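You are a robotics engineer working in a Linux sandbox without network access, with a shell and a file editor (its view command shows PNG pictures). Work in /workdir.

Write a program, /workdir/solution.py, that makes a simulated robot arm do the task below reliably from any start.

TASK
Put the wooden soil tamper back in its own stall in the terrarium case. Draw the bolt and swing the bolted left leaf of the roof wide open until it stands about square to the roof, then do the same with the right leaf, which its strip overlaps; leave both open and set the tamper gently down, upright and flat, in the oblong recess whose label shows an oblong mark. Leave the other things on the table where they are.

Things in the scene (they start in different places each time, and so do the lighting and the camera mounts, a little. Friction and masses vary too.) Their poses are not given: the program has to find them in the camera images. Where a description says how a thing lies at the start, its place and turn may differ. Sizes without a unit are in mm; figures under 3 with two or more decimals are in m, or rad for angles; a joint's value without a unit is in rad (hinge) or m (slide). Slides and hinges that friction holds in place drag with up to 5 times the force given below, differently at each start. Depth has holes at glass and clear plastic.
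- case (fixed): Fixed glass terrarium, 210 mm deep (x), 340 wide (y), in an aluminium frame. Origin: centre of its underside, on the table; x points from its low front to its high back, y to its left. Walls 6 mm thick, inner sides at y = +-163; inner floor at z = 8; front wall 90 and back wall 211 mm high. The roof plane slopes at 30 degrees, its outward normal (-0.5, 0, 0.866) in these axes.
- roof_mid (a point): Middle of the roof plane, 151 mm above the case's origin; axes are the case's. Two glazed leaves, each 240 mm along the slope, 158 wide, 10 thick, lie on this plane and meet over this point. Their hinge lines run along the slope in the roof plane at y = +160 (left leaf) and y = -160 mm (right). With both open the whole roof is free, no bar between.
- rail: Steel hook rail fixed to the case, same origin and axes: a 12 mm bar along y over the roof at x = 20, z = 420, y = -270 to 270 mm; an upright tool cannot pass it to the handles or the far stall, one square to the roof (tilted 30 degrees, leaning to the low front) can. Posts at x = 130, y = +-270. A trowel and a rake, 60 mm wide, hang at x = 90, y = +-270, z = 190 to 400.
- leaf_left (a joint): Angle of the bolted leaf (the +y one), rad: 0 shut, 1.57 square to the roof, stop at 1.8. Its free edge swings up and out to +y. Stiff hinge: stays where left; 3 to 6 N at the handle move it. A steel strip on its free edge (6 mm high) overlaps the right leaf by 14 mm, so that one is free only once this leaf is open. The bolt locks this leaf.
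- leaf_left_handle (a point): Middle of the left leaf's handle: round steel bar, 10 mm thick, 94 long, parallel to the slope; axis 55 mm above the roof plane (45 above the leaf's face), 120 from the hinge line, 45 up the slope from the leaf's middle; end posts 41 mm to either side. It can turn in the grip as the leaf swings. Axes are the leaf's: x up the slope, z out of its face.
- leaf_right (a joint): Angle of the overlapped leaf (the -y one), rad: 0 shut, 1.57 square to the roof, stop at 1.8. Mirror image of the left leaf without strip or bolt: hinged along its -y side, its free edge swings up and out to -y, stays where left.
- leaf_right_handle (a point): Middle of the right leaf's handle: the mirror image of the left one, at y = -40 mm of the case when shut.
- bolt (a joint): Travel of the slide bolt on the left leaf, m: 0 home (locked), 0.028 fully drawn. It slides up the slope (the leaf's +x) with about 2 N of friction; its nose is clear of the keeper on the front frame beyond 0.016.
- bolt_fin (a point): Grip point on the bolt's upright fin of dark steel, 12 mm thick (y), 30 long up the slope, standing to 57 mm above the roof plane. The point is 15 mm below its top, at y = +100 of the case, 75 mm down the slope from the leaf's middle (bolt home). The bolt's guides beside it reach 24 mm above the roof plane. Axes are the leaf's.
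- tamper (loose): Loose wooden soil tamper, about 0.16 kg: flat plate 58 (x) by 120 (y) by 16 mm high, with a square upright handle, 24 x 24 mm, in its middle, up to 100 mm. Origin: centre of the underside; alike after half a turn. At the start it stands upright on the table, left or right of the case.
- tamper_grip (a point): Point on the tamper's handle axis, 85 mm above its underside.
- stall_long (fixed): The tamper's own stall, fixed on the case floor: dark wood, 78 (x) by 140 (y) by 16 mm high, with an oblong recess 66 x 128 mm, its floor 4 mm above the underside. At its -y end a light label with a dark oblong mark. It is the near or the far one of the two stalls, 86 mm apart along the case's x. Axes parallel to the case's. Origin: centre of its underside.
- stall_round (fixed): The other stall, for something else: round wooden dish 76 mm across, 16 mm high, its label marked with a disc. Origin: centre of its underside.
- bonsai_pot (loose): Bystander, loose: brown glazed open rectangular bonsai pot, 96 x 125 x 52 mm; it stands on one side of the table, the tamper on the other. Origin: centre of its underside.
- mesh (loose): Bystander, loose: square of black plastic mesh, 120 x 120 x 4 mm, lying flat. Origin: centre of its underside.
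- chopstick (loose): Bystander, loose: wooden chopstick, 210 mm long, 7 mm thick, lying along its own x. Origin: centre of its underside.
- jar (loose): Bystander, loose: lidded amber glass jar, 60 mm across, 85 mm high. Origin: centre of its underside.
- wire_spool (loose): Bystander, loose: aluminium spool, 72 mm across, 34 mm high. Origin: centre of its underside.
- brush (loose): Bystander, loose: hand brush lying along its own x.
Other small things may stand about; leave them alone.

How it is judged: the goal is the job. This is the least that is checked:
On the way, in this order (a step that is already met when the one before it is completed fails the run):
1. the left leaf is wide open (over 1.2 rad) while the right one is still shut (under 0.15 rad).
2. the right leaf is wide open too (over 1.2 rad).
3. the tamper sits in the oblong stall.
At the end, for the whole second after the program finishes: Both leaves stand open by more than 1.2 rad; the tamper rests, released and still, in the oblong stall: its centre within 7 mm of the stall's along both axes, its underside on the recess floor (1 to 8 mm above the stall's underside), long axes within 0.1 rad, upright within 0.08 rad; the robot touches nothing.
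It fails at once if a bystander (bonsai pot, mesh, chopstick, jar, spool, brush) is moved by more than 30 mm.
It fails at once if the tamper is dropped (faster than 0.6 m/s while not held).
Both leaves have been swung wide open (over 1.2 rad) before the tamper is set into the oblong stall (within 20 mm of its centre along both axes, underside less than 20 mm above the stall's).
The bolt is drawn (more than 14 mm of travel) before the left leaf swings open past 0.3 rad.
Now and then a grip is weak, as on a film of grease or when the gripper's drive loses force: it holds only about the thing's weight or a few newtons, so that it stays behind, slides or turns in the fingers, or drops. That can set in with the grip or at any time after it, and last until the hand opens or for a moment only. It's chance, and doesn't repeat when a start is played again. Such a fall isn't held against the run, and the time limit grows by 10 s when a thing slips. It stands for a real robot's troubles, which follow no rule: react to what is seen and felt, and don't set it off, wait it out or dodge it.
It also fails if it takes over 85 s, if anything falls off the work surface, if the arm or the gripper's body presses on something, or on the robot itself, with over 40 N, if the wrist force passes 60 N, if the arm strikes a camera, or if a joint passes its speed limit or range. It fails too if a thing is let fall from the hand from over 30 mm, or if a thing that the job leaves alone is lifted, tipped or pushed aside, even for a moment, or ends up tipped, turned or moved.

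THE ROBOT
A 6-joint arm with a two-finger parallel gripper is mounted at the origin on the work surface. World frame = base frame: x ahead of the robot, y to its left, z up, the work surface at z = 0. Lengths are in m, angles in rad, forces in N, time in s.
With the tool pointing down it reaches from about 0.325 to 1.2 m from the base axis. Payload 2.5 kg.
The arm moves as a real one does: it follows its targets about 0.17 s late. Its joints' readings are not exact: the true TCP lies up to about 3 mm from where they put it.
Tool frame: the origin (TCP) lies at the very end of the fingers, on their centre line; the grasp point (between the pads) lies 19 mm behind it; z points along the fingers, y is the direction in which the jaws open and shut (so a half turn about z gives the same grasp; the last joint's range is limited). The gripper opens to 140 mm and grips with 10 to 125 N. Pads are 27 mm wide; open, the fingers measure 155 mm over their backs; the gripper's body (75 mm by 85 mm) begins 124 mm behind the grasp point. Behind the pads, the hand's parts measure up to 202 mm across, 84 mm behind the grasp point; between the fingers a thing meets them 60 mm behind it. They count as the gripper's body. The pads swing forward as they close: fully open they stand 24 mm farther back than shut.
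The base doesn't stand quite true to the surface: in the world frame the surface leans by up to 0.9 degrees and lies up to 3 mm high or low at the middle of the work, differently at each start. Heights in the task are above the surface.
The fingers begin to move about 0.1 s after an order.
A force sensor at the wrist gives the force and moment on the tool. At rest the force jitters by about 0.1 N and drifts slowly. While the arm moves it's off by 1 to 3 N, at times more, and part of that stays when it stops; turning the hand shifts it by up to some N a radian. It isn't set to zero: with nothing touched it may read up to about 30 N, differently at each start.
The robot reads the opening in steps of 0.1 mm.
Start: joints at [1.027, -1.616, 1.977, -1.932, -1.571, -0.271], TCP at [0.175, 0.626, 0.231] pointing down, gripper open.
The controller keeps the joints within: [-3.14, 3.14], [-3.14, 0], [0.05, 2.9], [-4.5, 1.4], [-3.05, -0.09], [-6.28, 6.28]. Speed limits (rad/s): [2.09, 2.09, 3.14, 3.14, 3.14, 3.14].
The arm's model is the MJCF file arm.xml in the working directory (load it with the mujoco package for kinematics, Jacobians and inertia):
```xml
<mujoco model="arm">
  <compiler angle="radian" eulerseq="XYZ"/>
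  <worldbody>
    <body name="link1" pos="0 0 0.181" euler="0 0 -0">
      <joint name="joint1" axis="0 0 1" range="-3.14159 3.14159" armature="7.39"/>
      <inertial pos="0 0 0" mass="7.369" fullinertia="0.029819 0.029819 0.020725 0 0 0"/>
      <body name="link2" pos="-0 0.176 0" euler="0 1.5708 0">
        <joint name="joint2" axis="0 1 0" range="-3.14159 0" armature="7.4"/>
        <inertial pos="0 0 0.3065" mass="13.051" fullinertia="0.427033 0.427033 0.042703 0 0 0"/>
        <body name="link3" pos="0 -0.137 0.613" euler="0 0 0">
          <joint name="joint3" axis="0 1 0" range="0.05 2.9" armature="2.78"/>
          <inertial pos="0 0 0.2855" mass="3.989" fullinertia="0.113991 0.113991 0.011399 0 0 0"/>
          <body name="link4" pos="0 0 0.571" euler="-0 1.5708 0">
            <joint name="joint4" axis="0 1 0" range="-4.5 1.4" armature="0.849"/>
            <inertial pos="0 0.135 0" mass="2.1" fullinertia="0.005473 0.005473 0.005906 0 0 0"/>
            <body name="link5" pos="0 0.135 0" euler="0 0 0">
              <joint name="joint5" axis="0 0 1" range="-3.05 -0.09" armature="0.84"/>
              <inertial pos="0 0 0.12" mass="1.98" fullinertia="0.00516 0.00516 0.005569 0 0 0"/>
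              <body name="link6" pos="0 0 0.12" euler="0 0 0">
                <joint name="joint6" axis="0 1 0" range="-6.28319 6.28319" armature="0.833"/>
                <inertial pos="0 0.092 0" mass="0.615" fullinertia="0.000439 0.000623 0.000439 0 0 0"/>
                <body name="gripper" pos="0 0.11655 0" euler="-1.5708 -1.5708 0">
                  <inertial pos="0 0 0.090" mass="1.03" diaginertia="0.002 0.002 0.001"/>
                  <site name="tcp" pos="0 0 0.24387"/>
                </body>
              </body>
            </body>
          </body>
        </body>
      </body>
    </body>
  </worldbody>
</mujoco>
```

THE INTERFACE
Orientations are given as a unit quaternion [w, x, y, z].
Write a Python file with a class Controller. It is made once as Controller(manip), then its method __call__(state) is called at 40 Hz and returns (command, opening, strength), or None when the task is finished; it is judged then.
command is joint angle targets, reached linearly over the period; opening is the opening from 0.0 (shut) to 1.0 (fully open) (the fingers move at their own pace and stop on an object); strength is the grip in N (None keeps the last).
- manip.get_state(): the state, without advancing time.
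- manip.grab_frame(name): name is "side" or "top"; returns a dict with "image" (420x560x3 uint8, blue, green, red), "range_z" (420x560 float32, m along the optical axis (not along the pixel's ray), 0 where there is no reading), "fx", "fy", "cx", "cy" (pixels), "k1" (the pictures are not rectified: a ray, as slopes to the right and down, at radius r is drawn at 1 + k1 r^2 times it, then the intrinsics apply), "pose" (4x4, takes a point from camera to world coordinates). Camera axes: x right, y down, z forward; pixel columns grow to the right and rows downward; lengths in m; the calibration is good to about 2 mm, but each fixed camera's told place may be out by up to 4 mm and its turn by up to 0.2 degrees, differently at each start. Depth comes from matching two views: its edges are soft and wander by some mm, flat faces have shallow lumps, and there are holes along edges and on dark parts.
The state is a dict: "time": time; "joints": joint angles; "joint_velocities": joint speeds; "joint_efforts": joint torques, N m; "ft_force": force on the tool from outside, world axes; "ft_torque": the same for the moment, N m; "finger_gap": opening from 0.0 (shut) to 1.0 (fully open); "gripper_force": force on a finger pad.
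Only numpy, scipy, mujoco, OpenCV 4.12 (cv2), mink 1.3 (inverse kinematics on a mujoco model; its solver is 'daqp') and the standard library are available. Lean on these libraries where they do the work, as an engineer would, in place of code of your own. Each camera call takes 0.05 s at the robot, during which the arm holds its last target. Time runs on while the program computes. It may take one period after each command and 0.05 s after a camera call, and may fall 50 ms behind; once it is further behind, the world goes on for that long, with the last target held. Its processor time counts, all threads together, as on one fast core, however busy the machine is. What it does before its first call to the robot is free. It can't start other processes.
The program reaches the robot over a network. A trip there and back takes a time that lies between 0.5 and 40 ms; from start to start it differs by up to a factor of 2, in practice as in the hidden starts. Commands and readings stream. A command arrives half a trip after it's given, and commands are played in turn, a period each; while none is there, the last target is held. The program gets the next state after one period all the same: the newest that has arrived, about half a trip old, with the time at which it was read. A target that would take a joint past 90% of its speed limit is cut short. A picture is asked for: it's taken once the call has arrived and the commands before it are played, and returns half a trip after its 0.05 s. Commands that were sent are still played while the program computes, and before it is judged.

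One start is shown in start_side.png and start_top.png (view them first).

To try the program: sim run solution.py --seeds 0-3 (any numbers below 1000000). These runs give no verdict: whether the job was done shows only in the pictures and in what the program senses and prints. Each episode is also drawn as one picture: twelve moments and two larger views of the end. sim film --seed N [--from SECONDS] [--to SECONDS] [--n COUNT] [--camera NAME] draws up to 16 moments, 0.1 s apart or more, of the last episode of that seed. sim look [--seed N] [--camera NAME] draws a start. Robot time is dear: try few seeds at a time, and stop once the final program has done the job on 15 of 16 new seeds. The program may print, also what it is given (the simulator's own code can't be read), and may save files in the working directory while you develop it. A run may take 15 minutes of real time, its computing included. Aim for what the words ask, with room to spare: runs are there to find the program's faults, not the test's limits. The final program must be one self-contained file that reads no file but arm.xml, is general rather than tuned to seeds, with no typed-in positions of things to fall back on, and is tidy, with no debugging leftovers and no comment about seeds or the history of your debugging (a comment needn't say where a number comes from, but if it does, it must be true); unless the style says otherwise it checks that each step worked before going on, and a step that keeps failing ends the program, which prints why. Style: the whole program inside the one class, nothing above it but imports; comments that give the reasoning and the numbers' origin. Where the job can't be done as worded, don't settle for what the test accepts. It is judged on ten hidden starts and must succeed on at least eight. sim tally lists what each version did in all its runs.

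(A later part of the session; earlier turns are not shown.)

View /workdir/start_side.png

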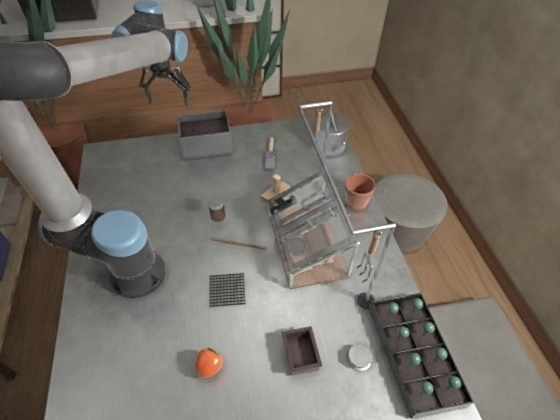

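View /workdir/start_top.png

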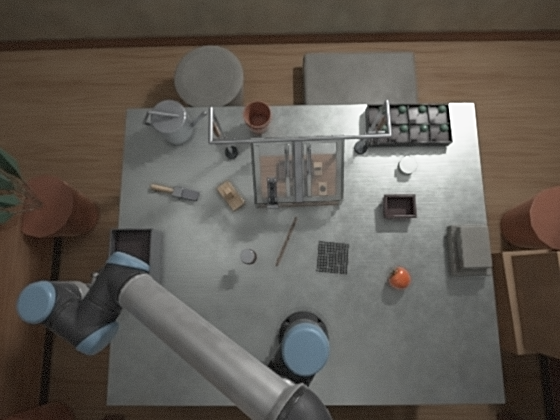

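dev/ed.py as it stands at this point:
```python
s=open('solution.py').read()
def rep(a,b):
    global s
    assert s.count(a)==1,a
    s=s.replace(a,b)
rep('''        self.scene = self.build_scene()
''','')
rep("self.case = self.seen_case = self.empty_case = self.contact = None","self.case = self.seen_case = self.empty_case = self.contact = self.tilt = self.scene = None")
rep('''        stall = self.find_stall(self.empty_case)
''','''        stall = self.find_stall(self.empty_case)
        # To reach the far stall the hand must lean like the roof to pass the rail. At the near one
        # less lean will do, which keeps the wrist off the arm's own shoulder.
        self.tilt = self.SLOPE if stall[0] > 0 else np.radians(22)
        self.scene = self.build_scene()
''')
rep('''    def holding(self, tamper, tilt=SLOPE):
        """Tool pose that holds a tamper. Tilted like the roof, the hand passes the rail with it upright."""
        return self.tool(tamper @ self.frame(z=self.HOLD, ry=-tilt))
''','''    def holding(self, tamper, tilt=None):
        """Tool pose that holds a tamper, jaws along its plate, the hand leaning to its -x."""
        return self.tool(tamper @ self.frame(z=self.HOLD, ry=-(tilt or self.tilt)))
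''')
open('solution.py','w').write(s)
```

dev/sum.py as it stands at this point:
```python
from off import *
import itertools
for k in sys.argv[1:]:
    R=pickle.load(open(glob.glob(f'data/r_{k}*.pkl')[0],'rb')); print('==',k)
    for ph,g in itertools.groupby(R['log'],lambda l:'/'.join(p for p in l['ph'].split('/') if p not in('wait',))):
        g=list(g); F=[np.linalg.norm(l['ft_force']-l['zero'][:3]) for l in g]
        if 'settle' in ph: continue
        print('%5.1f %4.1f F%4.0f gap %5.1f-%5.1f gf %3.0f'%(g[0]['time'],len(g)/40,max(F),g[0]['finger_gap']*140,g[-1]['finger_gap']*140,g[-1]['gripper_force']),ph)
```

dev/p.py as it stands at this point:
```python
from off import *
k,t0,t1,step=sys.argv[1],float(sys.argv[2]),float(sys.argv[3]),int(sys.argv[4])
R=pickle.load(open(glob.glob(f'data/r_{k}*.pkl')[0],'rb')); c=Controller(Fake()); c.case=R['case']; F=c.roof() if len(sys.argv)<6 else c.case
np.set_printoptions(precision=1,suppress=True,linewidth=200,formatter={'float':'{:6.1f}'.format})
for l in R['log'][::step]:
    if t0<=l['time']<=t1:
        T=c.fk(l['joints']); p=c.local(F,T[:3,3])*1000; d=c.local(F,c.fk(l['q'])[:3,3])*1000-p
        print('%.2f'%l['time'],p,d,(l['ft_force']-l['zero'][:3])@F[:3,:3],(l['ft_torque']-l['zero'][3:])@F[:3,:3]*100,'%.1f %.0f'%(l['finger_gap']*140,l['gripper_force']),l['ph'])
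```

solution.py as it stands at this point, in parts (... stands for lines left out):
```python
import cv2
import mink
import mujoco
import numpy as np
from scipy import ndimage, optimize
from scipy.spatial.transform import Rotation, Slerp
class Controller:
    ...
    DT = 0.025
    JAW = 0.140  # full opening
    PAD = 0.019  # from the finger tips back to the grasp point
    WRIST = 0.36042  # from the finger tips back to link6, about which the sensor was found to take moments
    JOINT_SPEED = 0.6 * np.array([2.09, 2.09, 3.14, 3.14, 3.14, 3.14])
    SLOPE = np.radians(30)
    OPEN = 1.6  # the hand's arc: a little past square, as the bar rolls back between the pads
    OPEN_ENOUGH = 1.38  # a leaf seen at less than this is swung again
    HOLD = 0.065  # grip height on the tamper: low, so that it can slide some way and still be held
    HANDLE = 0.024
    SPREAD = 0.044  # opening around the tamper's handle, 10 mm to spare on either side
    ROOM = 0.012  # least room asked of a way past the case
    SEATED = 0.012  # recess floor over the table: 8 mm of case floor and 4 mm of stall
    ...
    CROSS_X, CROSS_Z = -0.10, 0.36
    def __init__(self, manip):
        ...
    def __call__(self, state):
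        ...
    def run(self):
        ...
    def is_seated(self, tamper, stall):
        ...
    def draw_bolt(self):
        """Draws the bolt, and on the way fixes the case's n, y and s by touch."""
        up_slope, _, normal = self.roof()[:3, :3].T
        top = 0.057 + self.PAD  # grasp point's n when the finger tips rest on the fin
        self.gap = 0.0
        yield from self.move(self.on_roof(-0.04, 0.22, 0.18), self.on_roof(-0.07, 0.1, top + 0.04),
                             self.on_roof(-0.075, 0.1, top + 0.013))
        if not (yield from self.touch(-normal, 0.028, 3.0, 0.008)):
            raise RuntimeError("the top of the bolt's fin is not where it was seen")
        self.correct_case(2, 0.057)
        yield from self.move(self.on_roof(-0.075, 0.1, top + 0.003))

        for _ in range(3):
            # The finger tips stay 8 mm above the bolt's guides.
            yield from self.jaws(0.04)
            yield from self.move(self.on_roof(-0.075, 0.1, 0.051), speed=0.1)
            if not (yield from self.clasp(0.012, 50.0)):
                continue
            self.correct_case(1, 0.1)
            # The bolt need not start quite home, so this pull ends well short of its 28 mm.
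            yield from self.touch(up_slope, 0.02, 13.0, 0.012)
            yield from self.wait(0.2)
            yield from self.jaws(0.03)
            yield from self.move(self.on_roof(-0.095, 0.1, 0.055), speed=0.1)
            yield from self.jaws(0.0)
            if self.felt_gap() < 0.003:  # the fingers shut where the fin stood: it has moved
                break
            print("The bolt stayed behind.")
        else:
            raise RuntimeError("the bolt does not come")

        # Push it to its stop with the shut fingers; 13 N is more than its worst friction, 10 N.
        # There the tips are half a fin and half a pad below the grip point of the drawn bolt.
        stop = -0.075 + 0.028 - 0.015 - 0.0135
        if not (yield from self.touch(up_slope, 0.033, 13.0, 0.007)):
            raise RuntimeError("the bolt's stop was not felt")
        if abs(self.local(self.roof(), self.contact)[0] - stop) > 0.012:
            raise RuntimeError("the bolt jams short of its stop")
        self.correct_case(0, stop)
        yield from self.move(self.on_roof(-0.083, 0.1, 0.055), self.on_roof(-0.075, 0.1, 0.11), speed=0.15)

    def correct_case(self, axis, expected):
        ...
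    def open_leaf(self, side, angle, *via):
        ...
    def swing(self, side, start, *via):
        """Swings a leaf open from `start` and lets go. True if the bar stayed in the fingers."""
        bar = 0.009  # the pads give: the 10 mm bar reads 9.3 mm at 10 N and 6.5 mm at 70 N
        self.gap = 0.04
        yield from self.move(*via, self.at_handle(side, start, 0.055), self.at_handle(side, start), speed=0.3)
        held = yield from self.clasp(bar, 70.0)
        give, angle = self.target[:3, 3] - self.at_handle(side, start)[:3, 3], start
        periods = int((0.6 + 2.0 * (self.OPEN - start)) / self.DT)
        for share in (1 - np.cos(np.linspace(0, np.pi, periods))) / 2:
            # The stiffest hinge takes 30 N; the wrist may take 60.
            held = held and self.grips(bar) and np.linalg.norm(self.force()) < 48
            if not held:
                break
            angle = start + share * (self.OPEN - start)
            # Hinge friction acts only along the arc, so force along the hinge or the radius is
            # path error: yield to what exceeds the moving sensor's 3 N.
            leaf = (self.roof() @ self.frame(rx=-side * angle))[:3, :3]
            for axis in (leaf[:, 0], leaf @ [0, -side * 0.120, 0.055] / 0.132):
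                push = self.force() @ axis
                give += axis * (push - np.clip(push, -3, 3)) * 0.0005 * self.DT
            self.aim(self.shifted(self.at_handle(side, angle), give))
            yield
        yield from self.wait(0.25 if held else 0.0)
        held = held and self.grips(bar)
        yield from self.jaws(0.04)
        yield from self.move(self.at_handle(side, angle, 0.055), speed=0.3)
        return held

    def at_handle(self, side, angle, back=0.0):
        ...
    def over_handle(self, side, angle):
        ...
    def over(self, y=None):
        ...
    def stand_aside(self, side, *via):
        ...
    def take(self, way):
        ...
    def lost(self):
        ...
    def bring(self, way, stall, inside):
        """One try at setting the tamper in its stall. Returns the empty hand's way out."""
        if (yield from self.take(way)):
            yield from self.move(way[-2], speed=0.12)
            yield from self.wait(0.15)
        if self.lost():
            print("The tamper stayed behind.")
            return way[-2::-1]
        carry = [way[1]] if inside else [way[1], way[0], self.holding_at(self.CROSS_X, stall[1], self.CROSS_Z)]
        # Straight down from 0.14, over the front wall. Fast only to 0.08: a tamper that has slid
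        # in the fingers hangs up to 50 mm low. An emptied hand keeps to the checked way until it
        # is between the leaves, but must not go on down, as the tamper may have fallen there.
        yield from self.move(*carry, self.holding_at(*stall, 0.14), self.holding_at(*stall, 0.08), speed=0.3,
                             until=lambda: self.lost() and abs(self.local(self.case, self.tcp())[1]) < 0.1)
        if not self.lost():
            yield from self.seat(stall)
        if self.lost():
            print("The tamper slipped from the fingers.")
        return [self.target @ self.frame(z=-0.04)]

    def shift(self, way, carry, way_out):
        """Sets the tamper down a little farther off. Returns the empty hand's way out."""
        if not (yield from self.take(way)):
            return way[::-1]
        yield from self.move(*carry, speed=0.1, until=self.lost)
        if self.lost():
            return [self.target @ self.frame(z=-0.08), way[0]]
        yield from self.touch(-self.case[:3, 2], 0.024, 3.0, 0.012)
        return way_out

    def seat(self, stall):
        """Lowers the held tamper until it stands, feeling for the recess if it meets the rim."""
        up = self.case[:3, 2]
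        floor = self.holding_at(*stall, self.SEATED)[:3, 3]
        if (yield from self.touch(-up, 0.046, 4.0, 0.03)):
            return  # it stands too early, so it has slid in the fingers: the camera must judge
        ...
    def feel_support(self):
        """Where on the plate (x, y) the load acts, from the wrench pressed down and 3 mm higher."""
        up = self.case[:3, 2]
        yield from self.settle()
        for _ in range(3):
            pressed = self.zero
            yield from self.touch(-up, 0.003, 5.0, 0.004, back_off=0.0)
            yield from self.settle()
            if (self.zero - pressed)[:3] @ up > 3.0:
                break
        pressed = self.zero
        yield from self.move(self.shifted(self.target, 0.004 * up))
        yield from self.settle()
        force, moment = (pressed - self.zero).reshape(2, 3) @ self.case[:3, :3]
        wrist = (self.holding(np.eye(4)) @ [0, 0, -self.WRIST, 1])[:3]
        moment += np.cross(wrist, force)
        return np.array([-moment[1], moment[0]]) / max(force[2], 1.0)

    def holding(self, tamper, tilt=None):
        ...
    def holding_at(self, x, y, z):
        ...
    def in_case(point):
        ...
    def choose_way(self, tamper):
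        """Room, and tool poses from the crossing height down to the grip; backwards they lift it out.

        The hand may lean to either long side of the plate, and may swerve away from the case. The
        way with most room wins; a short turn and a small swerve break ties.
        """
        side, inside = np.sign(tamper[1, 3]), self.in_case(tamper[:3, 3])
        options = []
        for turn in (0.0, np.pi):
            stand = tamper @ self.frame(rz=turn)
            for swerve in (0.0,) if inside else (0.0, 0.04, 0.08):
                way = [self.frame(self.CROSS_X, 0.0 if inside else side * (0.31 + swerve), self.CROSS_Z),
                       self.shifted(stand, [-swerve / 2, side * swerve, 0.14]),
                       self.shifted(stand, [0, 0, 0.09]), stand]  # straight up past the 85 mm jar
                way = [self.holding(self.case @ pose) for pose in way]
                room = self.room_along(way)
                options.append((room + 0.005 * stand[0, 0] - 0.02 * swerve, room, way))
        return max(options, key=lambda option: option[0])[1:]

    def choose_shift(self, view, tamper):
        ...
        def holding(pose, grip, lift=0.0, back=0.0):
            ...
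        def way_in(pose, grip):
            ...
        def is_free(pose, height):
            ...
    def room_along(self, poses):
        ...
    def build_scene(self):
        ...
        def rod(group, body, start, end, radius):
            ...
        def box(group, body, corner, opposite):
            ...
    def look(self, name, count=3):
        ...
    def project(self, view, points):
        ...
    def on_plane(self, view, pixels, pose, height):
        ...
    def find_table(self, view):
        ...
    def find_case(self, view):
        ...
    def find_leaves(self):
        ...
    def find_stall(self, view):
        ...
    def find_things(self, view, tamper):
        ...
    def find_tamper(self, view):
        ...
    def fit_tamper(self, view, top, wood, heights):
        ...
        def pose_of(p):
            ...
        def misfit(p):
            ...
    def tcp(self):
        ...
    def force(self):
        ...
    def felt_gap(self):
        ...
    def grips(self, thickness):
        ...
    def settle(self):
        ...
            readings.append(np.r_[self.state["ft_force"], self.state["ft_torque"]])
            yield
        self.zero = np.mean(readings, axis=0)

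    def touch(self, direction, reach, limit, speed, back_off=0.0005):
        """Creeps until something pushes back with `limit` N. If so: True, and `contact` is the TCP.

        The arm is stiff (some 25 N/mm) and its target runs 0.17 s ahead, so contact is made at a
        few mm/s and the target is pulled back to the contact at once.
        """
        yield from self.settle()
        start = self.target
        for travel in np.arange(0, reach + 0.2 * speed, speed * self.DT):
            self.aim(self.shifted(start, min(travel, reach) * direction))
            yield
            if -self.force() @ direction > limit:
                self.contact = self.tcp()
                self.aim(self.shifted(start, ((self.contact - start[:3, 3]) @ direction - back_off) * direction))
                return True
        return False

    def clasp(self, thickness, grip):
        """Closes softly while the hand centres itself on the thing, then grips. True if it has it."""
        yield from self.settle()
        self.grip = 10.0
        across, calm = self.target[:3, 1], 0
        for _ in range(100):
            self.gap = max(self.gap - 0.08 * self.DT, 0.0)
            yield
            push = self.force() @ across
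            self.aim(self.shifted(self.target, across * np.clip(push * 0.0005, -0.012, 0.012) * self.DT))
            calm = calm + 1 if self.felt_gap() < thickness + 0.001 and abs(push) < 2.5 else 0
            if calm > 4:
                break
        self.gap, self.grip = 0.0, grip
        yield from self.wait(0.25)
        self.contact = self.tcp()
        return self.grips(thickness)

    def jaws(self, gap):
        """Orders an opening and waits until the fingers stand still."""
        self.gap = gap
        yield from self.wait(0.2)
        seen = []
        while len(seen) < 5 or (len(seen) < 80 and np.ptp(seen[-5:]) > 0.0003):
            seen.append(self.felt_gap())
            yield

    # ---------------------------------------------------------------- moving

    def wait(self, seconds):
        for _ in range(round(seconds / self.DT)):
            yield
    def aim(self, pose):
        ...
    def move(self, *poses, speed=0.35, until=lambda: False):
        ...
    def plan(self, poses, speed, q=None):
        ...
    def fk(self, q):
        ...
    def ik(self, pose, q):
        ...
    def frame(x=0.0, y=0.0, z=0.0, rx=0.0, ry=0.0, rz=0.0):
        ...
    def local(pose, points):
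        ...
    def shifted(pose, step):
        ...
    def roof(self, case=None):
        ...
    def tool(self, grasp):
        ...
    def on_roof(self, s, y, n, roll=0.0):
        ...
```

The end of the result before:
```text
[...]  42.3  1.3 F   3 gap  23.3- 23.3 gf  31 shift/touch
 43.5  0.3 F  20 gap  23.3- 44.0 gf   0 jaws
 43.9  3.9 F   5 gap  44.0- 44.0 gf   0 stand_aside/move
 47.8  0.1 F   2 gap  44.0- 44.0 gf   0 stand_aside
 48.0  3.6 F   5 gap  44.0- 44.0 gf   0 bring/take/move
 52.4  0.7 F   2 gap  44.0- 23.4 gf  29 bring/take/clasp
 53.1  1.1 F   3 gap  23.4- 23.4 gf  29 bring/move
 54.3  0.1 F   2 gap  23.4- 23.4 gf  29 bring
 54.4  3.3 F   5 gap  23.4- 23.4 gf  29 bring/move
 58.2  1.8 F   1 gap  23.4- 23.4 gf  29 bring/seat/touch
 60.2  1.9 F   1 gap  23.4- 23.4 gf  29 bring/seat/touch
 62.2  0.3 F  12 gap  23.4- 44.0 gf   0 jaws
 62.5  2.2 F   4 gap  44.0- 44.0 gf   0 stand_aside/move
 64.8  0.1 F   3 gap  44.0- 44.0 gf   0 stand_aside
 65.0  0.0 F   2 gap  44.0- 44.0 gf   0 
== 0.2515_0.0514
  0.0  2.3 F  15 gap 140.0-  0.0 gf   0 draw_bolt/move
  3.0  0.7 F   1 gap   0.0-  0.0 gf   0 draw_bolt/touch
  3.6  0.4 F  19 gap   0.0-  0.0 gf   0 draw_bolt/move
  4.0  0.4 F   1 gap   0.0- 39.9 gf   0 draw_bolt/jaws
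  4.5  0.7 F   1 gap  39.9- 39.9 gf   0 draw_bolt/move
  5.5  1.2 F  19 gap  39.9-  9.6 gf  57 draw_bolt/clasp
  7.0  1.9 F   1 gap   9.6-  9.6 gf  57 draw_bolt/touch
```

```bash
cd /workdir; cat > dev/ed.py <<'E'
s=open('solution.py').read()
def rep(a,b):
    global s
    assert s.count(a)==1,a
    s=s.replace(a,b)
rep('''        self.gap = 0.0
        yield from self.move(self.on_roof(-0.04''','''        self.gap = 0.0
        # Camera and arm were found to disagree by up to 11 mm; the searches allow for 18.
        yield from self.move(self.on_roof(-0.04''')
rep("top + 0.013))","top + 0.018))"); rep("-normal, 0.028,","-normal, 0.036,"); rep("up_slope, 0.033,","up_slope, 0.038,")
rep("if abs(self.local(self.roof(), self.contact)[0] - stop) > 0.012:","if self.local(self.roof(), self.contact)[0] < stop - 0.015:")
open('solution.py','w').write(s)
E
python dev/ed.py; python dev/mk.py
inj(){ cp dev/t.py dev/$1.py; cat >> dev/$1.py <<E
C0=Controller
class Controller(C0):
    cuts=$3
    def find_stall(s,v):
        s.true=super().find_stall(v); return s.true+np.array($2)
    def is_seated(s,t,stall): return super().is_seated(t,s.true)
    def swing(s,side,start,*via):
        s.n=0; s.cut=s.cuts.pop(side,9999); return (yield from super().swing(side,start,*via))
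    def grips(s,t):
        if t==0.009:
            s.n+=1
            if s.n>s.cut: return False
        return super().grips(t)
E
}
inj i1 "[0.007,0]" "{1:75}"; inj i2 "[-0.006,-0.007]" "{-1:50}"
sim run dev/i1.py --seeds 6 & sim run dev/i2.py --seeds 7; wait
```

```text
seed 6: ran (64.62 s, 0.28 s of it while the program computed)
  peaks (forces smoothed over 0.04 s; joint_speed as a share of its limit): {'wrist_N': 22.08, 'joint_speed': 0.53}
  printed:
    leaves [0.7 0. ] Lost the handle; the leaf stands at 0.70 rad.
    leaves [1.56 1.51] On the rim, carried at [18. 40.] mm from the plate's centre.
    seen [ 0.3  1.2 -1. ] tilt [0.004 0.019] yaw 0.008 stall [-0.041  0.001] True
    leaves [1.56 1.51] Done: both leaves stand open and the tamper sits in its stall.
    key 0.2905_0.0425 offset [ 3.7  2.5 -1.1]
seed 6 drawn, picture: /workdir/pics/film_53_6.png
1 run
seed 7: ran (76.78 s, 0.23 s of it while the program computed)
  peaks (forces smoothed over 0.04 s; joint_speed as a share of its limit): {'wrist_N': 22.0, 'joint_speed': 0.55}
  printed:
    leaves [1.51 0.33] Lost the handle; the leaf stands at 0.33 rad.
    leaves [1.51 1.54] On the rim, carried at [-32.  35.] mm from the plate's centre.
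    On the rim, carried at [-23. -17.] mm from the plate's centre.
    On the rim, carried at [ 24. -56.] mm from the plate's centre.
    seen [-1.4 -0.   0.4] tilt [ 0.008 -0.024] yaw -0.015 stall [ 0.045 -0.003] True
    leaves [1.51 1.55] Done: both leaves stand open and the tamper sits in its stall.
    key 0.2251_0.0343 offset [2.4 1.  1.8]
seed 7 drawn, picture: /workdir/pics/film_52_7.png
1 run
```

```bash
cd /workdir; cp dev/t.py dev/i3.py; cat >> dev/i3.py <<E
C0=Controller
class Controller(C0):
    first=True
    def seat(s,stall):
        if s.first:
            s.first=False
            yield from s.move(s.holding(s.case@s.frame(stall[0]-.018,stall[1]+.012,.04,rz=.2)),speed=.1)
            yield from s.touch(-s.case[:3,2],.03,3,.012)
        else: yield from super().seat(stall)
E
sim run dev/i3.py --seeds 10;  sim run dev/t.py --seeds 40-47
```

```text
seed 10: ran (49.36 s, 0.2 s of it while the program computed)
  peaks (forces smoothed over 0.04 s; joint_speed as a share of its limit): {'wrist_N': 22.7, 'joint_speed': 0.53}
  printed:
    leaves [1.53 1.52] seen [-13.1   9.3  10.5] tilt [ 0.161 -0.046] yaw -0.246 stall [0.043 0.009] False
    Stopped at 47.7 s: there is no room for the hand at the tamper.
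    key 0.2886_0.0441 offset [-0.2  0.3  2.8]
seed 10 drawn, picture: /workdir/pics/film_54_10.png
1 run
seed 40: ran (54.58 s, 0.28 s of it while the program computed)
  peaks (forces smoothed over 0.04 s; joint_speed as a share of its limit): {'wrist_N': 20.24, 'joint_speed': 0.6}
  printed:
    leaves [1.53 1.52] seen [-0.1 -0.  -1. ] tilt [0.006 0.002] yaw -0.024 stall [-0.042  0.009] True
    leaves [1.52 1.52] Done: both leaves stand open and the tamper sits in its stall.
    key 0.2708_0.0746 offset [ 6.7  3.9 10.8]
seed 41: ran (55.05 s, 0.33 s of it while the program computed)
  peaks (forces smoothed over 0.04 s; joint_speed as a share of its limit): {'wrist_N': 23.37, 'joint_speed': 0.6}
  printed:
    leaves [1.5  1.53] seen [ 0.8  2.7 -2. ] tilt [ 0.004 -0.001] yaw 0.027 stall [-0.042 -0.003] True
    leaves [1.51 1.53] Done: both leaves stand open and the tamper sits in its stall.
    key 0.2325_0.0734 offset [ 4.8 -3.   0.5]
seed 42: ran (56.02 s, 0.19 s of it while the program computed)
  peaks (forces smoothed over 0.04 s; joint_speed as a share of its limit): {'wrist_N': 20.1, 'joint_speed': 0.57}
  printed:
    leaves [1.5  1.52] On the rim, carried at [-47.  -8.] mm from the plate's centre.
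    seen [ 0.6  0.8 -0.5] tilt [0.011 0.004] yaw 0.054 stall [ 0.042 -0.004] True
    leaves [1.5  1.54] Done: both leaves stand open and the tamper sits in its stall.
    key 0.2479_0.0663 offset [ 0.5  1.1 -3.5]
seed 43: ran (54.78 s, 0.21 s of it while the program computed)
  peaks (forces smoothed over 0.04 s; joint_speed as a share of its limit): {'wrist_N': 23.53, 'joint_speed': 0.6}
  printed:
    leaves [1.53 1.54] seen [-1.7  0.8 -0. ] tilt [-0.001 -0.004] yaw -0.0 stall [ 0.043 -0.003] True
    leaves [1.53 1.53] Done: both leaves stand open and the tamper sits in its stall.
    key 0.2649_0.0549 offset [ 4.  -1.  -2.4]
seed 44: ran (70.21 s, 0.35 s of it while the program computed)
  peaks (forces smoothed over 0.04 s; joint_speed as a share of its limit): {'wrist_N': 21.94, 'joint_speed': 0.52}
  printed:
    leaves [1.54 1.53] The tamper stayed behind.
    seen [-269.2 -522.   -12. ] tilt [0. 0.] yaw 0.995 stall [0.042 0.003] False
    On the rim, carried at [ 16. -85.] mm from the plate's centre.
    seen [-2.5 -1.5 -0.9] tilt [0.012 0.029] yaw -0.002 stall [0.042 0.003] True
    leaves [1.54 1.55] Done: both leaves stand open and the tamper sits in its stall.
    key 0.2538_0.0786 offset [-0.9  1.6 -0.8]
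seed 45: ran (53.03 s, 0.11 s of it while the program computed)
  peaks (forces smoothed over 0.04 s; joint_speed as a share of its limit): {'wrist_N': 24.91, 'joint_speed': 0.57}
  printed:
    leaves [1.54 1.51] seen [-0.6  1.6 -0.5] tilt [-0.012  0.013] yaw 0.027 stall [-0.043  0.006] True
    leaves [1.53 1.51] Done: both leaves stand open and the tamper sits in its stall.
    key 0.2529_0.0571 offset [-2.8  3.6 -0.6]
seed 46: ran (51.05 s, 0.26 s of it while the program computed)
  peaks (forces smoothed over 0.04 s; joint_speed as a share of its limit): {'wrist_N': 24.15, 'joint_speed': 0.57}
  printed:
    leaves [1.51 1.53] seen [-0.8 -1.6 -1.2] tilt [ 0.003 -0.005] yaw 0.003 stall [0.043 0.005] True
    leaves [1.51 1.53] Done: both leaves stand open and the tamper sits in its stall.
    key 0.2568_0.0768 offset [-2.5  0.9  5.4]
seed 47: ran (52.84 s, 0.23 s of it while the program computed)
  peaks (forces smoothed over 0.04 s; joint_speed as a share of its limit): {'wrist_N': 24.17, 'joint_speed': 0.52}
  printed:
    leaves [1.5  1.55] seen [-2.7  1.3  0.2] tilt [ 0.006 -0.009] yaw -0.036 stall [ 0.042 -0.008] True
    leaves [1.5  1.54] Done: both leaves stand open and the tamper sits in its stall.
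    key 0.2743_0.0583 offset [-3.  -5.1 -3.1]
seed 40 drawn, picture: /workdir/pics/film_62_40.png
seed 41 drawn, picture: /workdir/pics/film_62_41.png
seed 42 drawn, picture: /workdir/pics/film_62_42.png
seed 43 drawn, picture: /workdir/pics/film_62_43.png
seed 44 drawn, picture: /workdir/pics/film_62_44.png
seed 45 drawn, picture: /workdir/pics/film_62_45.png
seed 46 drawn, picture: /workdir/pics/film_62_46.png
seed 47 drawn, picture: /workdir/pics/film_62_47.png
8 run
```

```bash
cd /workdir; python dev/sum.py 0.2538_0.0786 | tail -n +24;  python dev/p.py 0.2538_0.0786 36.5 40.5 4 c | cut -c1-160; python dev/sum.py 0.2479_0.0663 | tail -n +28
```

View /workdir/pics/film_62_44.png

```text
 32.5  1.1 F   5 gap  39.9- 39.9 gf   0 stand_aside/move
 33.6  0.1 F   2 gap  39.9- 39.9 gf   0 stand_aside
 33.7  2.0 F   3 gap  39.9- 44.0 gf   0 bring/take/move
 36.8  0.7 F   2 gap  44.0- 23.8 gf   6 bring/take/clasp
 37.5  1.1 F   2 gap  23.8-  0.0 gf   0 bring/move
 38.7  0.1 F   1 gap   0.0-  0.0 gf   0 bring
 38.8  0.5 F   1 gap   0.0- 44.0 gf   0 jaws
 39.3  4.7 F   4 gap  44.0- 44.0 gf   0 stand_aside/move
 43.9  0.1 F   2 gap  44.0- 44.0 gf   0 stand_aside
 44.1  3.8 F   3 gap  44.0- 44.0 gf   0 bring/take/move
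 48.8  0.7 F   1 gap  44.0- 23.3 gf  30 bring/take/clasp
 49.5  1.1 F   3 gap  23.3- 23.3 gf  30 bring/move
 50.6  0.1 F   2 gap  23.3- 23.3 gf  30 bring
 50.8  3.8 F   4 gap  23.3- 23.3 gf  30 bring/move
 55.1  1.8 F   1 gap  23.3- 23.3 gf  30 bring/seat/touch
 57.1  1.2 F   3 gap  23.3- 23.3 gf  30 bring/seat/touch
 59.1  0.4 F   5 gap  23.3- 23.3 gf  31 bring/seat/feel_support/touch
 60.1  0.3 F   5 gap  23.3- 23.3 gf  31 bring/seat/feel_support/touch
 61.1  0.3 F   5 gap  23.3- 23.3 gf  31 bring/seat/feel_support/touch
 61.7  0.4 F   3 gap  23.3- 23.3 gf  30 bring/seat/feel_support/move
 62.8  0.9 F   1 gap  23.3- 23.3 gf  30 bring/seat/touch
 64.0  1.5 F   1 gap  23.3- 23.3 gf  30 bring/seat/touch
 65.5  0.3 F  14 gap  23.3- 44.0 gf   0 jaws
 65.8  2.3 F   4 gap  44.0- 44.0 gf   0 stand_aside/move
 68.1  0.1 F   2 gap  44.0- 44.0 gf   0 stand_aside
 68.2  0.0 F   1 gap  44.0- 44.0 gf   0 
36.53 [-227.5 -528.3   49.8] [   0.1   -0.1   -1.3] [  -0.6    0.1   -0.4] [ 103.9 -118.2    8.7] 44.0 0 bring/take/clasp/settle
36.63 [-227.5 -528.4   48.9] [   0.0   -0.0   -0.3] [  -0.5    0.1   -0.2] [ 102.1 -118.4    9.0] 44.0 0 bring/take/clasp/settle
36.73 [-227.5 -528.4   48.6] [   0.0   -0.0   -0.1] [  -0.4    0.2   -0.0] [ 101.3 -119.6    9.4] 44.0 0 bring/take/clasp/settle
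36.83 [-227.4 -528.4   48.6] [   0.0   -0.0   -0.0] [   0.1   -0.1    0.3] [  -0.6    0.3   -0.0] 44.0 0 bring/take/clasp
36.93 [-227.4 -528.4   48.5] [   0.0   -0.0   -0.0] [   0.1   -0.0   -0.2] [   0.2    0.6    1.0] 44.0 0 bring/take/clasp
37.03 [-227.4 -528.4   48.5] [   0.0   -0.0    0.0] [  -0.2    0.1   -0.2] [  -0.5    1.0   -0.7] 36.7 0 bring/take/clasp
37.13 [-227.4 -528.4   48.5] [   0.0    0.0   -0.0] [   0.0   -0.1    0.1] [  -1.9    0.0    1.0] 28.8 0 bring/take/clasp
37.23 [-227.4 -528.4   48.6] [  -0.0    0.0   -0.0] [   0.2   -0.4    0.2] [  -2.2    5.1    1.6] 23.7 11 bring/take/clasp
37.33 [-227.4 -528.5   48.6] [  -0.1    0.1   -0.1] [   0.4   -0.3    0.6] [ -12.1    3.1    2.3] 23.3 30 bring/take/clasp/wait
37.43 [-227.4 -528.5   48.6] [  -0.0    0.1   -0.1] [   0.1   -0.3   -0.2] [  -2.2    0.7    4.0] 23.6 16 bring/take/clasp/wait
37.53 [-227.4 -528.4   48.6] [  -0.0    0.0   -0.0] [   0.2   -0.3    0.0] [ -10.5   -0.3    5.4] 23.8 6 bring/move
37.63 [-227.4 -528.4   48.6] [   0.0    0.0    1.0] [   0.1   -0.6    0.1] [  -9.4   -0.3    5.1] 23.8 6 bring/move
37.73 [-227.5 -528.3   48.8] [   0.1   -0.2    5.7] [   0.0   -0.1   -0.8] [   8.5    1.7    2.6] 23.8 6 bring/move
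37.83 [-227.5 -528.3   50.8] [   0.2   -0.3   12.9] [   0.3   -0.4   -1.2] [  10.7   -0.2    3.3] 23.8 6 bring/move
37.93 [-227.5 -528.4   56.2] [   0.2   -0.2   19.3] [  -0.1   -0.4   -1.2] [  11.3    1.9    3.7] 23.8 5 bring/move
38.03 [-227.4 -528.6   65.1] [   0.1   -0.1   22.3] [  -0.2   -0.2   -1.0] [   5.8   12.3   -3.5] 23.8 5 bring/move
38.13 [-227.3 -528.7   76.2] [   0.0    0.1   23.3] [   0.5   -0.2   -0.9] [   5.2   11.5   -3.4] 23.8 5 bring/move
38.23 [-227.2 -528.7   87.9] [  -0.1    0.1   23.5] [  -0.7   -0.3   -0.6] [   5.2    8.8   -2.7] 23.7 6 bring/move
38.33 [-227.2 -528.8   99.9] [  -0.1    0.1   23.4] [   0.1    0.3   -0.9] [   6.7   -0.2    1.4] 23.6 6 bring/move
38.43 [-227.2 -528.8  111.8] [  -0.2    0.3   20.7] [  -0.4    0.3    0.0] [  -1.7    0.6    0.3] 8.2 0 bring/move
38.53 [-227.2 -528.8  123.0] [  -0.3    0.4   14.4] [  -0.7    0.4    0.2] [  -3.6    0.8    0.1] 0.0 0 bring/move
38.63 [-227.2 -528.7  131.5] [  -0.2    0.3    7.1] [   0.2    0.2    0.6] [  -4.1    0.4   -0.1] 0.0 0 bring/move
38.73 [-227.3 -528.6  136.2] [  -0.2    0.2    2.4] [  -0.1   -0.1    0.2] [  -3.9    0.4    0.7] 0.0 0 bring/wait
38.83 [-227.3 -528.5  137.9] [  -0.1    0.1    0.6] [   0.0   -0.1   -0.2] [  -0.5    1.0    0.8] 0.0 0 jaws/wait
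38.93 [-227.4 -528.4  138.4] [  -0.0    0.1    0.1] [  -0.1    0.1   -0.4] [  -1.3    1.0    1.1] 0.0 0 jaws/wait
39.03 [-227.4 -528.4  138.5] [  -0.0    0.0    0.0] [   0.1    0.0   -0.3] [  -0.8    1.2    1.0] 20.2 0 jaws
39.13 [-227.4 -528.4  138.5] [  -0.0   -0.0    0.0] [   0.1    0.2   -0.4] [  -0.8    2.1    0.9] 43.1 0 jaws
39.23 [-227.4 -528.4  138.5] [  -0.0    0.0   -0.0] [   0.1    0.1   -0.5] [   0.1    0.8    1.2] 44.0 0 jaws
39.33 [-227.4 -528.4  138.5] [   0.0   -0.0    0.6] [   0.1    0.2   -0.2] [  -0.9    1.3   -0.0] 44.0 0 stand_aside/move
39.43 [-227.5 -528.4  138.6] [   0.2   -0.3    8.5] [   0.1    0.1   -0.8] [   1.2    1.7    0.4] 44.0 0 stand_aside/move
39.53 [-227.5 -528.3  141.2] [   2.2    1.6   25.2] [   0.2   -0.0   -1.3] [   8.2    2.3   -0.2] 44.0 0 stand_aside/move
39.63 [-226.8 -527.9  151.2] [   7.7   10.9   41.7] [  -0.8   -0.3   -1.0] [   4.8    2.6   -0.5] 44.0 0 stand_aside/move
39.73 [-223.6 -524.2  170.2] [  15.5   25.0   47.8] [  -0.2   -1.2   -1.4] [  -6.4    5.2   -1.3] 44.0 0 stand_aside/move
39.83 [-216.4 -513.9  194.4] [  22.3   36.9   46.4] [  -0.7    0.1    0.0] [ -13.7   12.8   -4.2] 44.0 0 stand_aside/move
39.93 [-205.5 -496.8  218.3] [  25.5   42.4   45.0] [  -1.0   -0.2    0.0] [  -8.4   27.6   -5.1] 44.0 0 stand_aside/move
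40.03 [-192.5 -476.1  241.2] [  26.7   44.3   44.8] [   0.4    0.3   -1.5] [  -7.5   44.5   -7.1] 44.0 0 stand_aside/move
40.13 [-178.6 -454.0  263.7] [  27.0   44.9   44.9] [  -0.2   -0.1   -0.6] [ -12.5   60.0   -9.0] 44.0 0 stand_aside/move
40.23 [-164.5 -431.6  286.2] [  27.1   45.1   45.1] [  -0.3    0.2   -0.6] [ -22.4   75.3   -9.7] 44.0 0 stand_aside/move
40.33 [-150.4 -408.9  308.8] [  27.1   45.1   45.3] [  -0.6   -0.1   -0.9] [ -33.5   90.2  -11.7] 44.0 0 stand_aside/move
40.43 [-136.2 -386.2  331.5] [  26.8   44.3   45.1] [   0.5   -0.0   -0.8] [ -45.4  100.1  -11.0] 44.0 0 stand_aside/move
 37.7  1.1 F   4 gap  23.4- 23.4 gf  29 bring/move
 38.9  0.1 F   2 gap  23.4- 23.4 gf  29 bring
 39.0  3.4 F   5 gap  23.4- 23.4 gf  29 bring/move
 42.9  1.8 F   1 gap  23.4- 23.4 gf  29 bring/seat/touch
 45.0  0.8 F   3 gap  23.4- 23.4 gf  29 bring/seat/touch
 46.6  0.9 F   5 gap  23.4- 23.4 gf  29 bring/seat/feel_support/touch
 47.8  0.4 F   5 gap  23.3- 23.3 gf  29 bring/seat/feel_support/move
 48.9  0.9 F   1 gap  23.3- 23.3 gf  29 bring/seat/touch
 50.1  1.2 F   3 gap  23.3- 23.3 gf  30 bring/seat/touch
 51.3  0.3 F   5 gap  23.3- 44.0 gf   0 jaws
 51.6  2.3 F   5 gap  44.0- 44.0 gf   0 stand_aside/move
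 53.9  0.1 F   3 gap  44.0- 44.0 gf   0 stand_aside
 54.1  0.0 F   2 gap  44.0- 44.0 gf   0
```

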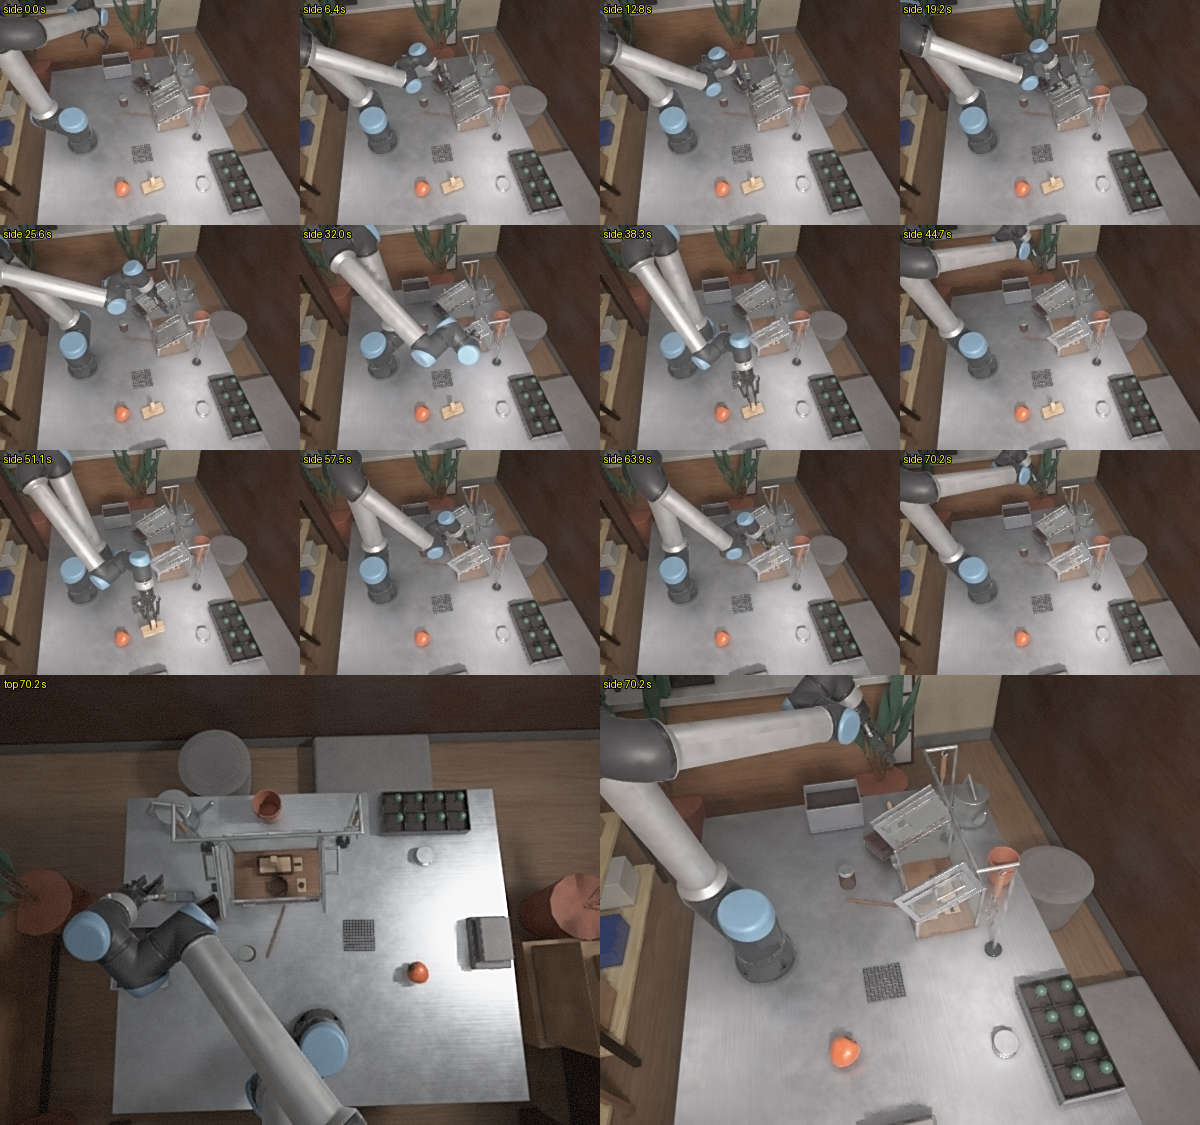

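```bash
cd /workdir; cat > dev/ed.py <<'E'
s=open('solution.py').read()
def rep(a,b):
    global s
    assert s.count(a)==1,a
    s=s.replace(a,b)
def between(a,b,new):
    global s
    i=s.index(a); j=s.index(b,i); s=s[:i]+new+s[j:]
between('''        if (yield from self.take(way)):
            yield from self.move(way[-2]''','''                             until=lambda: self.lost() and''','''        if not (yield from self.take(way)):
            return way[-2::-1]
        yield from self.move(way[-2], speed=0.12)
        yield from self.wait(0.15)
        if self.lost():
            print("The tamper stayed behind.")
            return way[-2::-1]
        carry = [] if inside else [way[1], way[0], self.holding_at(self.CROSS_X, stall[1], self.CROSS_Z),
                                   self.holding_at(*stall, 0.14)]  # from here straight down, behind the front wall
        # Fast only down to 0.08: a tamper that has slid in the fingers hangs up to 50 mm low. An
        # emptied hand keeps to the checked way until it is between the leaves, but must not go on
        # down, as the tamper may have fallen there.
        yield from self.move(*carry, self.holding_at(*stall, 0.08), speed=0.3,
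''')
between('''        side, inside = np.sign(tamper[1, 3])''','''                way = [self.holding(self.case @ pose)''','''        side, inside = np.sign(tamper[1, 3]), self.in_case(tamper[:3, 3])
        options = []
        for turn in (0.0, np.pi):
            stand = tamper @ self.frame(rz=turn)
            for swerve in (0.0,) if inside else (0.0, 0.04, 0.08):
                if inside:  # slanting in under the rail; a lift of 40 mm clears the stalls
                    y, steps = 0.0, [((self.CROSS_X / 2 - tamper[0, 3]) / 2, 0, 0.12), (0, 0, 0.04)]
                else:  # straight up past the 85 mm jar before anything else
                    y, steps = side * (0.31 + swerve), [(-swerve / 2, side * swerve, 0.14), (0, 0, 0.09)]
                way = [self.frame(self.CROSS_X, y, self.CROSS_Z), *(self.shifted(stand, step) for step in steps), stand]
''')
between('''        yield from self.settle()
        for _ in range(3):
            pressed''','''        pressed = self.zero
        yield from self.move''','''        yield from self.touch(-up, 0.004, 5.0, 0.005, back_off=-0.0004)
        yield from self.settle()
''')
rep("pressed down and 3 mm higher","pressed down and 4 mm higher")
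between('''    def clasp(''','''    def jaws(''','''    def clasp(self, thickness, grip):
        """Closes softly while the hand centres itself on the thing, then grips; `contact` is the TCP.

        True if the pads feel the thing's thickness and the grip. A poor grip is made once more.
        """
        across, spread = self.target[:3, 1], self.gap
        for _ in range(2):
            yield from self.settle()
            self.grip, calm = 10.0, 0
            for _ in range(100):
                self.gap = max(self.gap - 0.08 * self.DT, 0.0)
                yield
                push = self.force() @ across
                self.aim(self.shifted(self.target, across * np.clip(push * 0.0005, -0.012, 0.012) * self.DT))
                calm = calm + 1 if self.felt_gap() < thickness + 0.001 and abs(push) < 2.5 else 0
                if calm > 4:
                    break
            self.gap, self.grip = 0.0, grip
            yield from self.wait(0.25)
            self.contact = self.tcp()
            if self.grips(thickness) and self.state["gripper_force"] > grip / 2:
                return True
            print("The grip is poor; letting go.")
            yield from self.jaws(spread)
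        return False

''')
rep('''        The arm is stiff (some 25 N/mm) and its target runs 0.17 s ahead, so contact is made at a
        few mm/s and the target is pulled back to the contact at once.''','''        Against the case the arm was found to be stiff, some 25 N/mm, and its target runs 0.17 s
        ahead: so it creeps, and the target is pulled back to `back_off` short of the contact at once.''')
open('solution.py','w').write(s)
E
python dev/ed.py; python dev/mk.py
inj(){ cp dev/t.py dev/$1.py; cat >> dev/$1.py <<E
C0=Controller
class Controller(C0):
    first=True
    def seat(s,stall):
        if s.first:
            s.first=False
            yield from s.move(s.holding(s.case@s.frame(stall[0]+$2,stall[1]+$3,.04,rz=$4)),speed=.1)
            yield from s.touch(-s.case[:3,2],.035,3,.012)
        else: yield from super().seat(stall)
E
}
inj i3 -.018 .012 .2; inj i4 .03 .06 -.35
sim run dev/i3.py --seeds 10 & sim run dev/i4.py --seeds 9; wait
```

```text
seed 10: ran (62.58 s, 0.33 s of it while the program computed)
  peaks (forces smoothed over 0.04 s; joint_speed as a share of its limit): {'wrist_N': 22.71, 'joint_speed': 0.53}
  printed:
    leaves [1.53 1.52] seen [-13.4   9.9  10.6] tilt [ 0.165 -0.056] yaw -0.251 stall [0.043 0.009] False
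    seen [ 2.5 -1.9 -0.6] tilt [0.014 0.025] yaw 0.007 stall [0.043 0.009] True
    leaves [1.53 1.52] Done: both leaves stand open and the tamper sits in its stall.
    key 0.2886_0.0441 offset [-0.2  0.3  2.8]
seed 10 drawn, picture: /workdir/pics/film_64_10.png
1 run
seed 9: ran (62.28 s, 0.28 s of it while the program computed)
  peaks (forces smoothed over 0.04 s; joint_speed as a share of its limit): {'wrist_N': 20.78, 'joint_speed': 0.57}
  printed:
    leaves [1.51 1.53] seen [27.  57.8 10.6] tilt [0.004 0.022] yaw 0.312 stall [-0.042  0.007] False
    seen [ 1.1 -0.9 -1.1] tilt [ 0.023 -0.023] yaw 0.004 stall [-0.042  0.007] True
    leaves [1.5  1.53] Done: both leaves stand open and the tamper sits in its stall.
    key 0.2608_0.0670 offset [-4.  -2.8  0.1]
seed 9 drawn, picture: /workdir/pics/film_63_9.png
1 run
```

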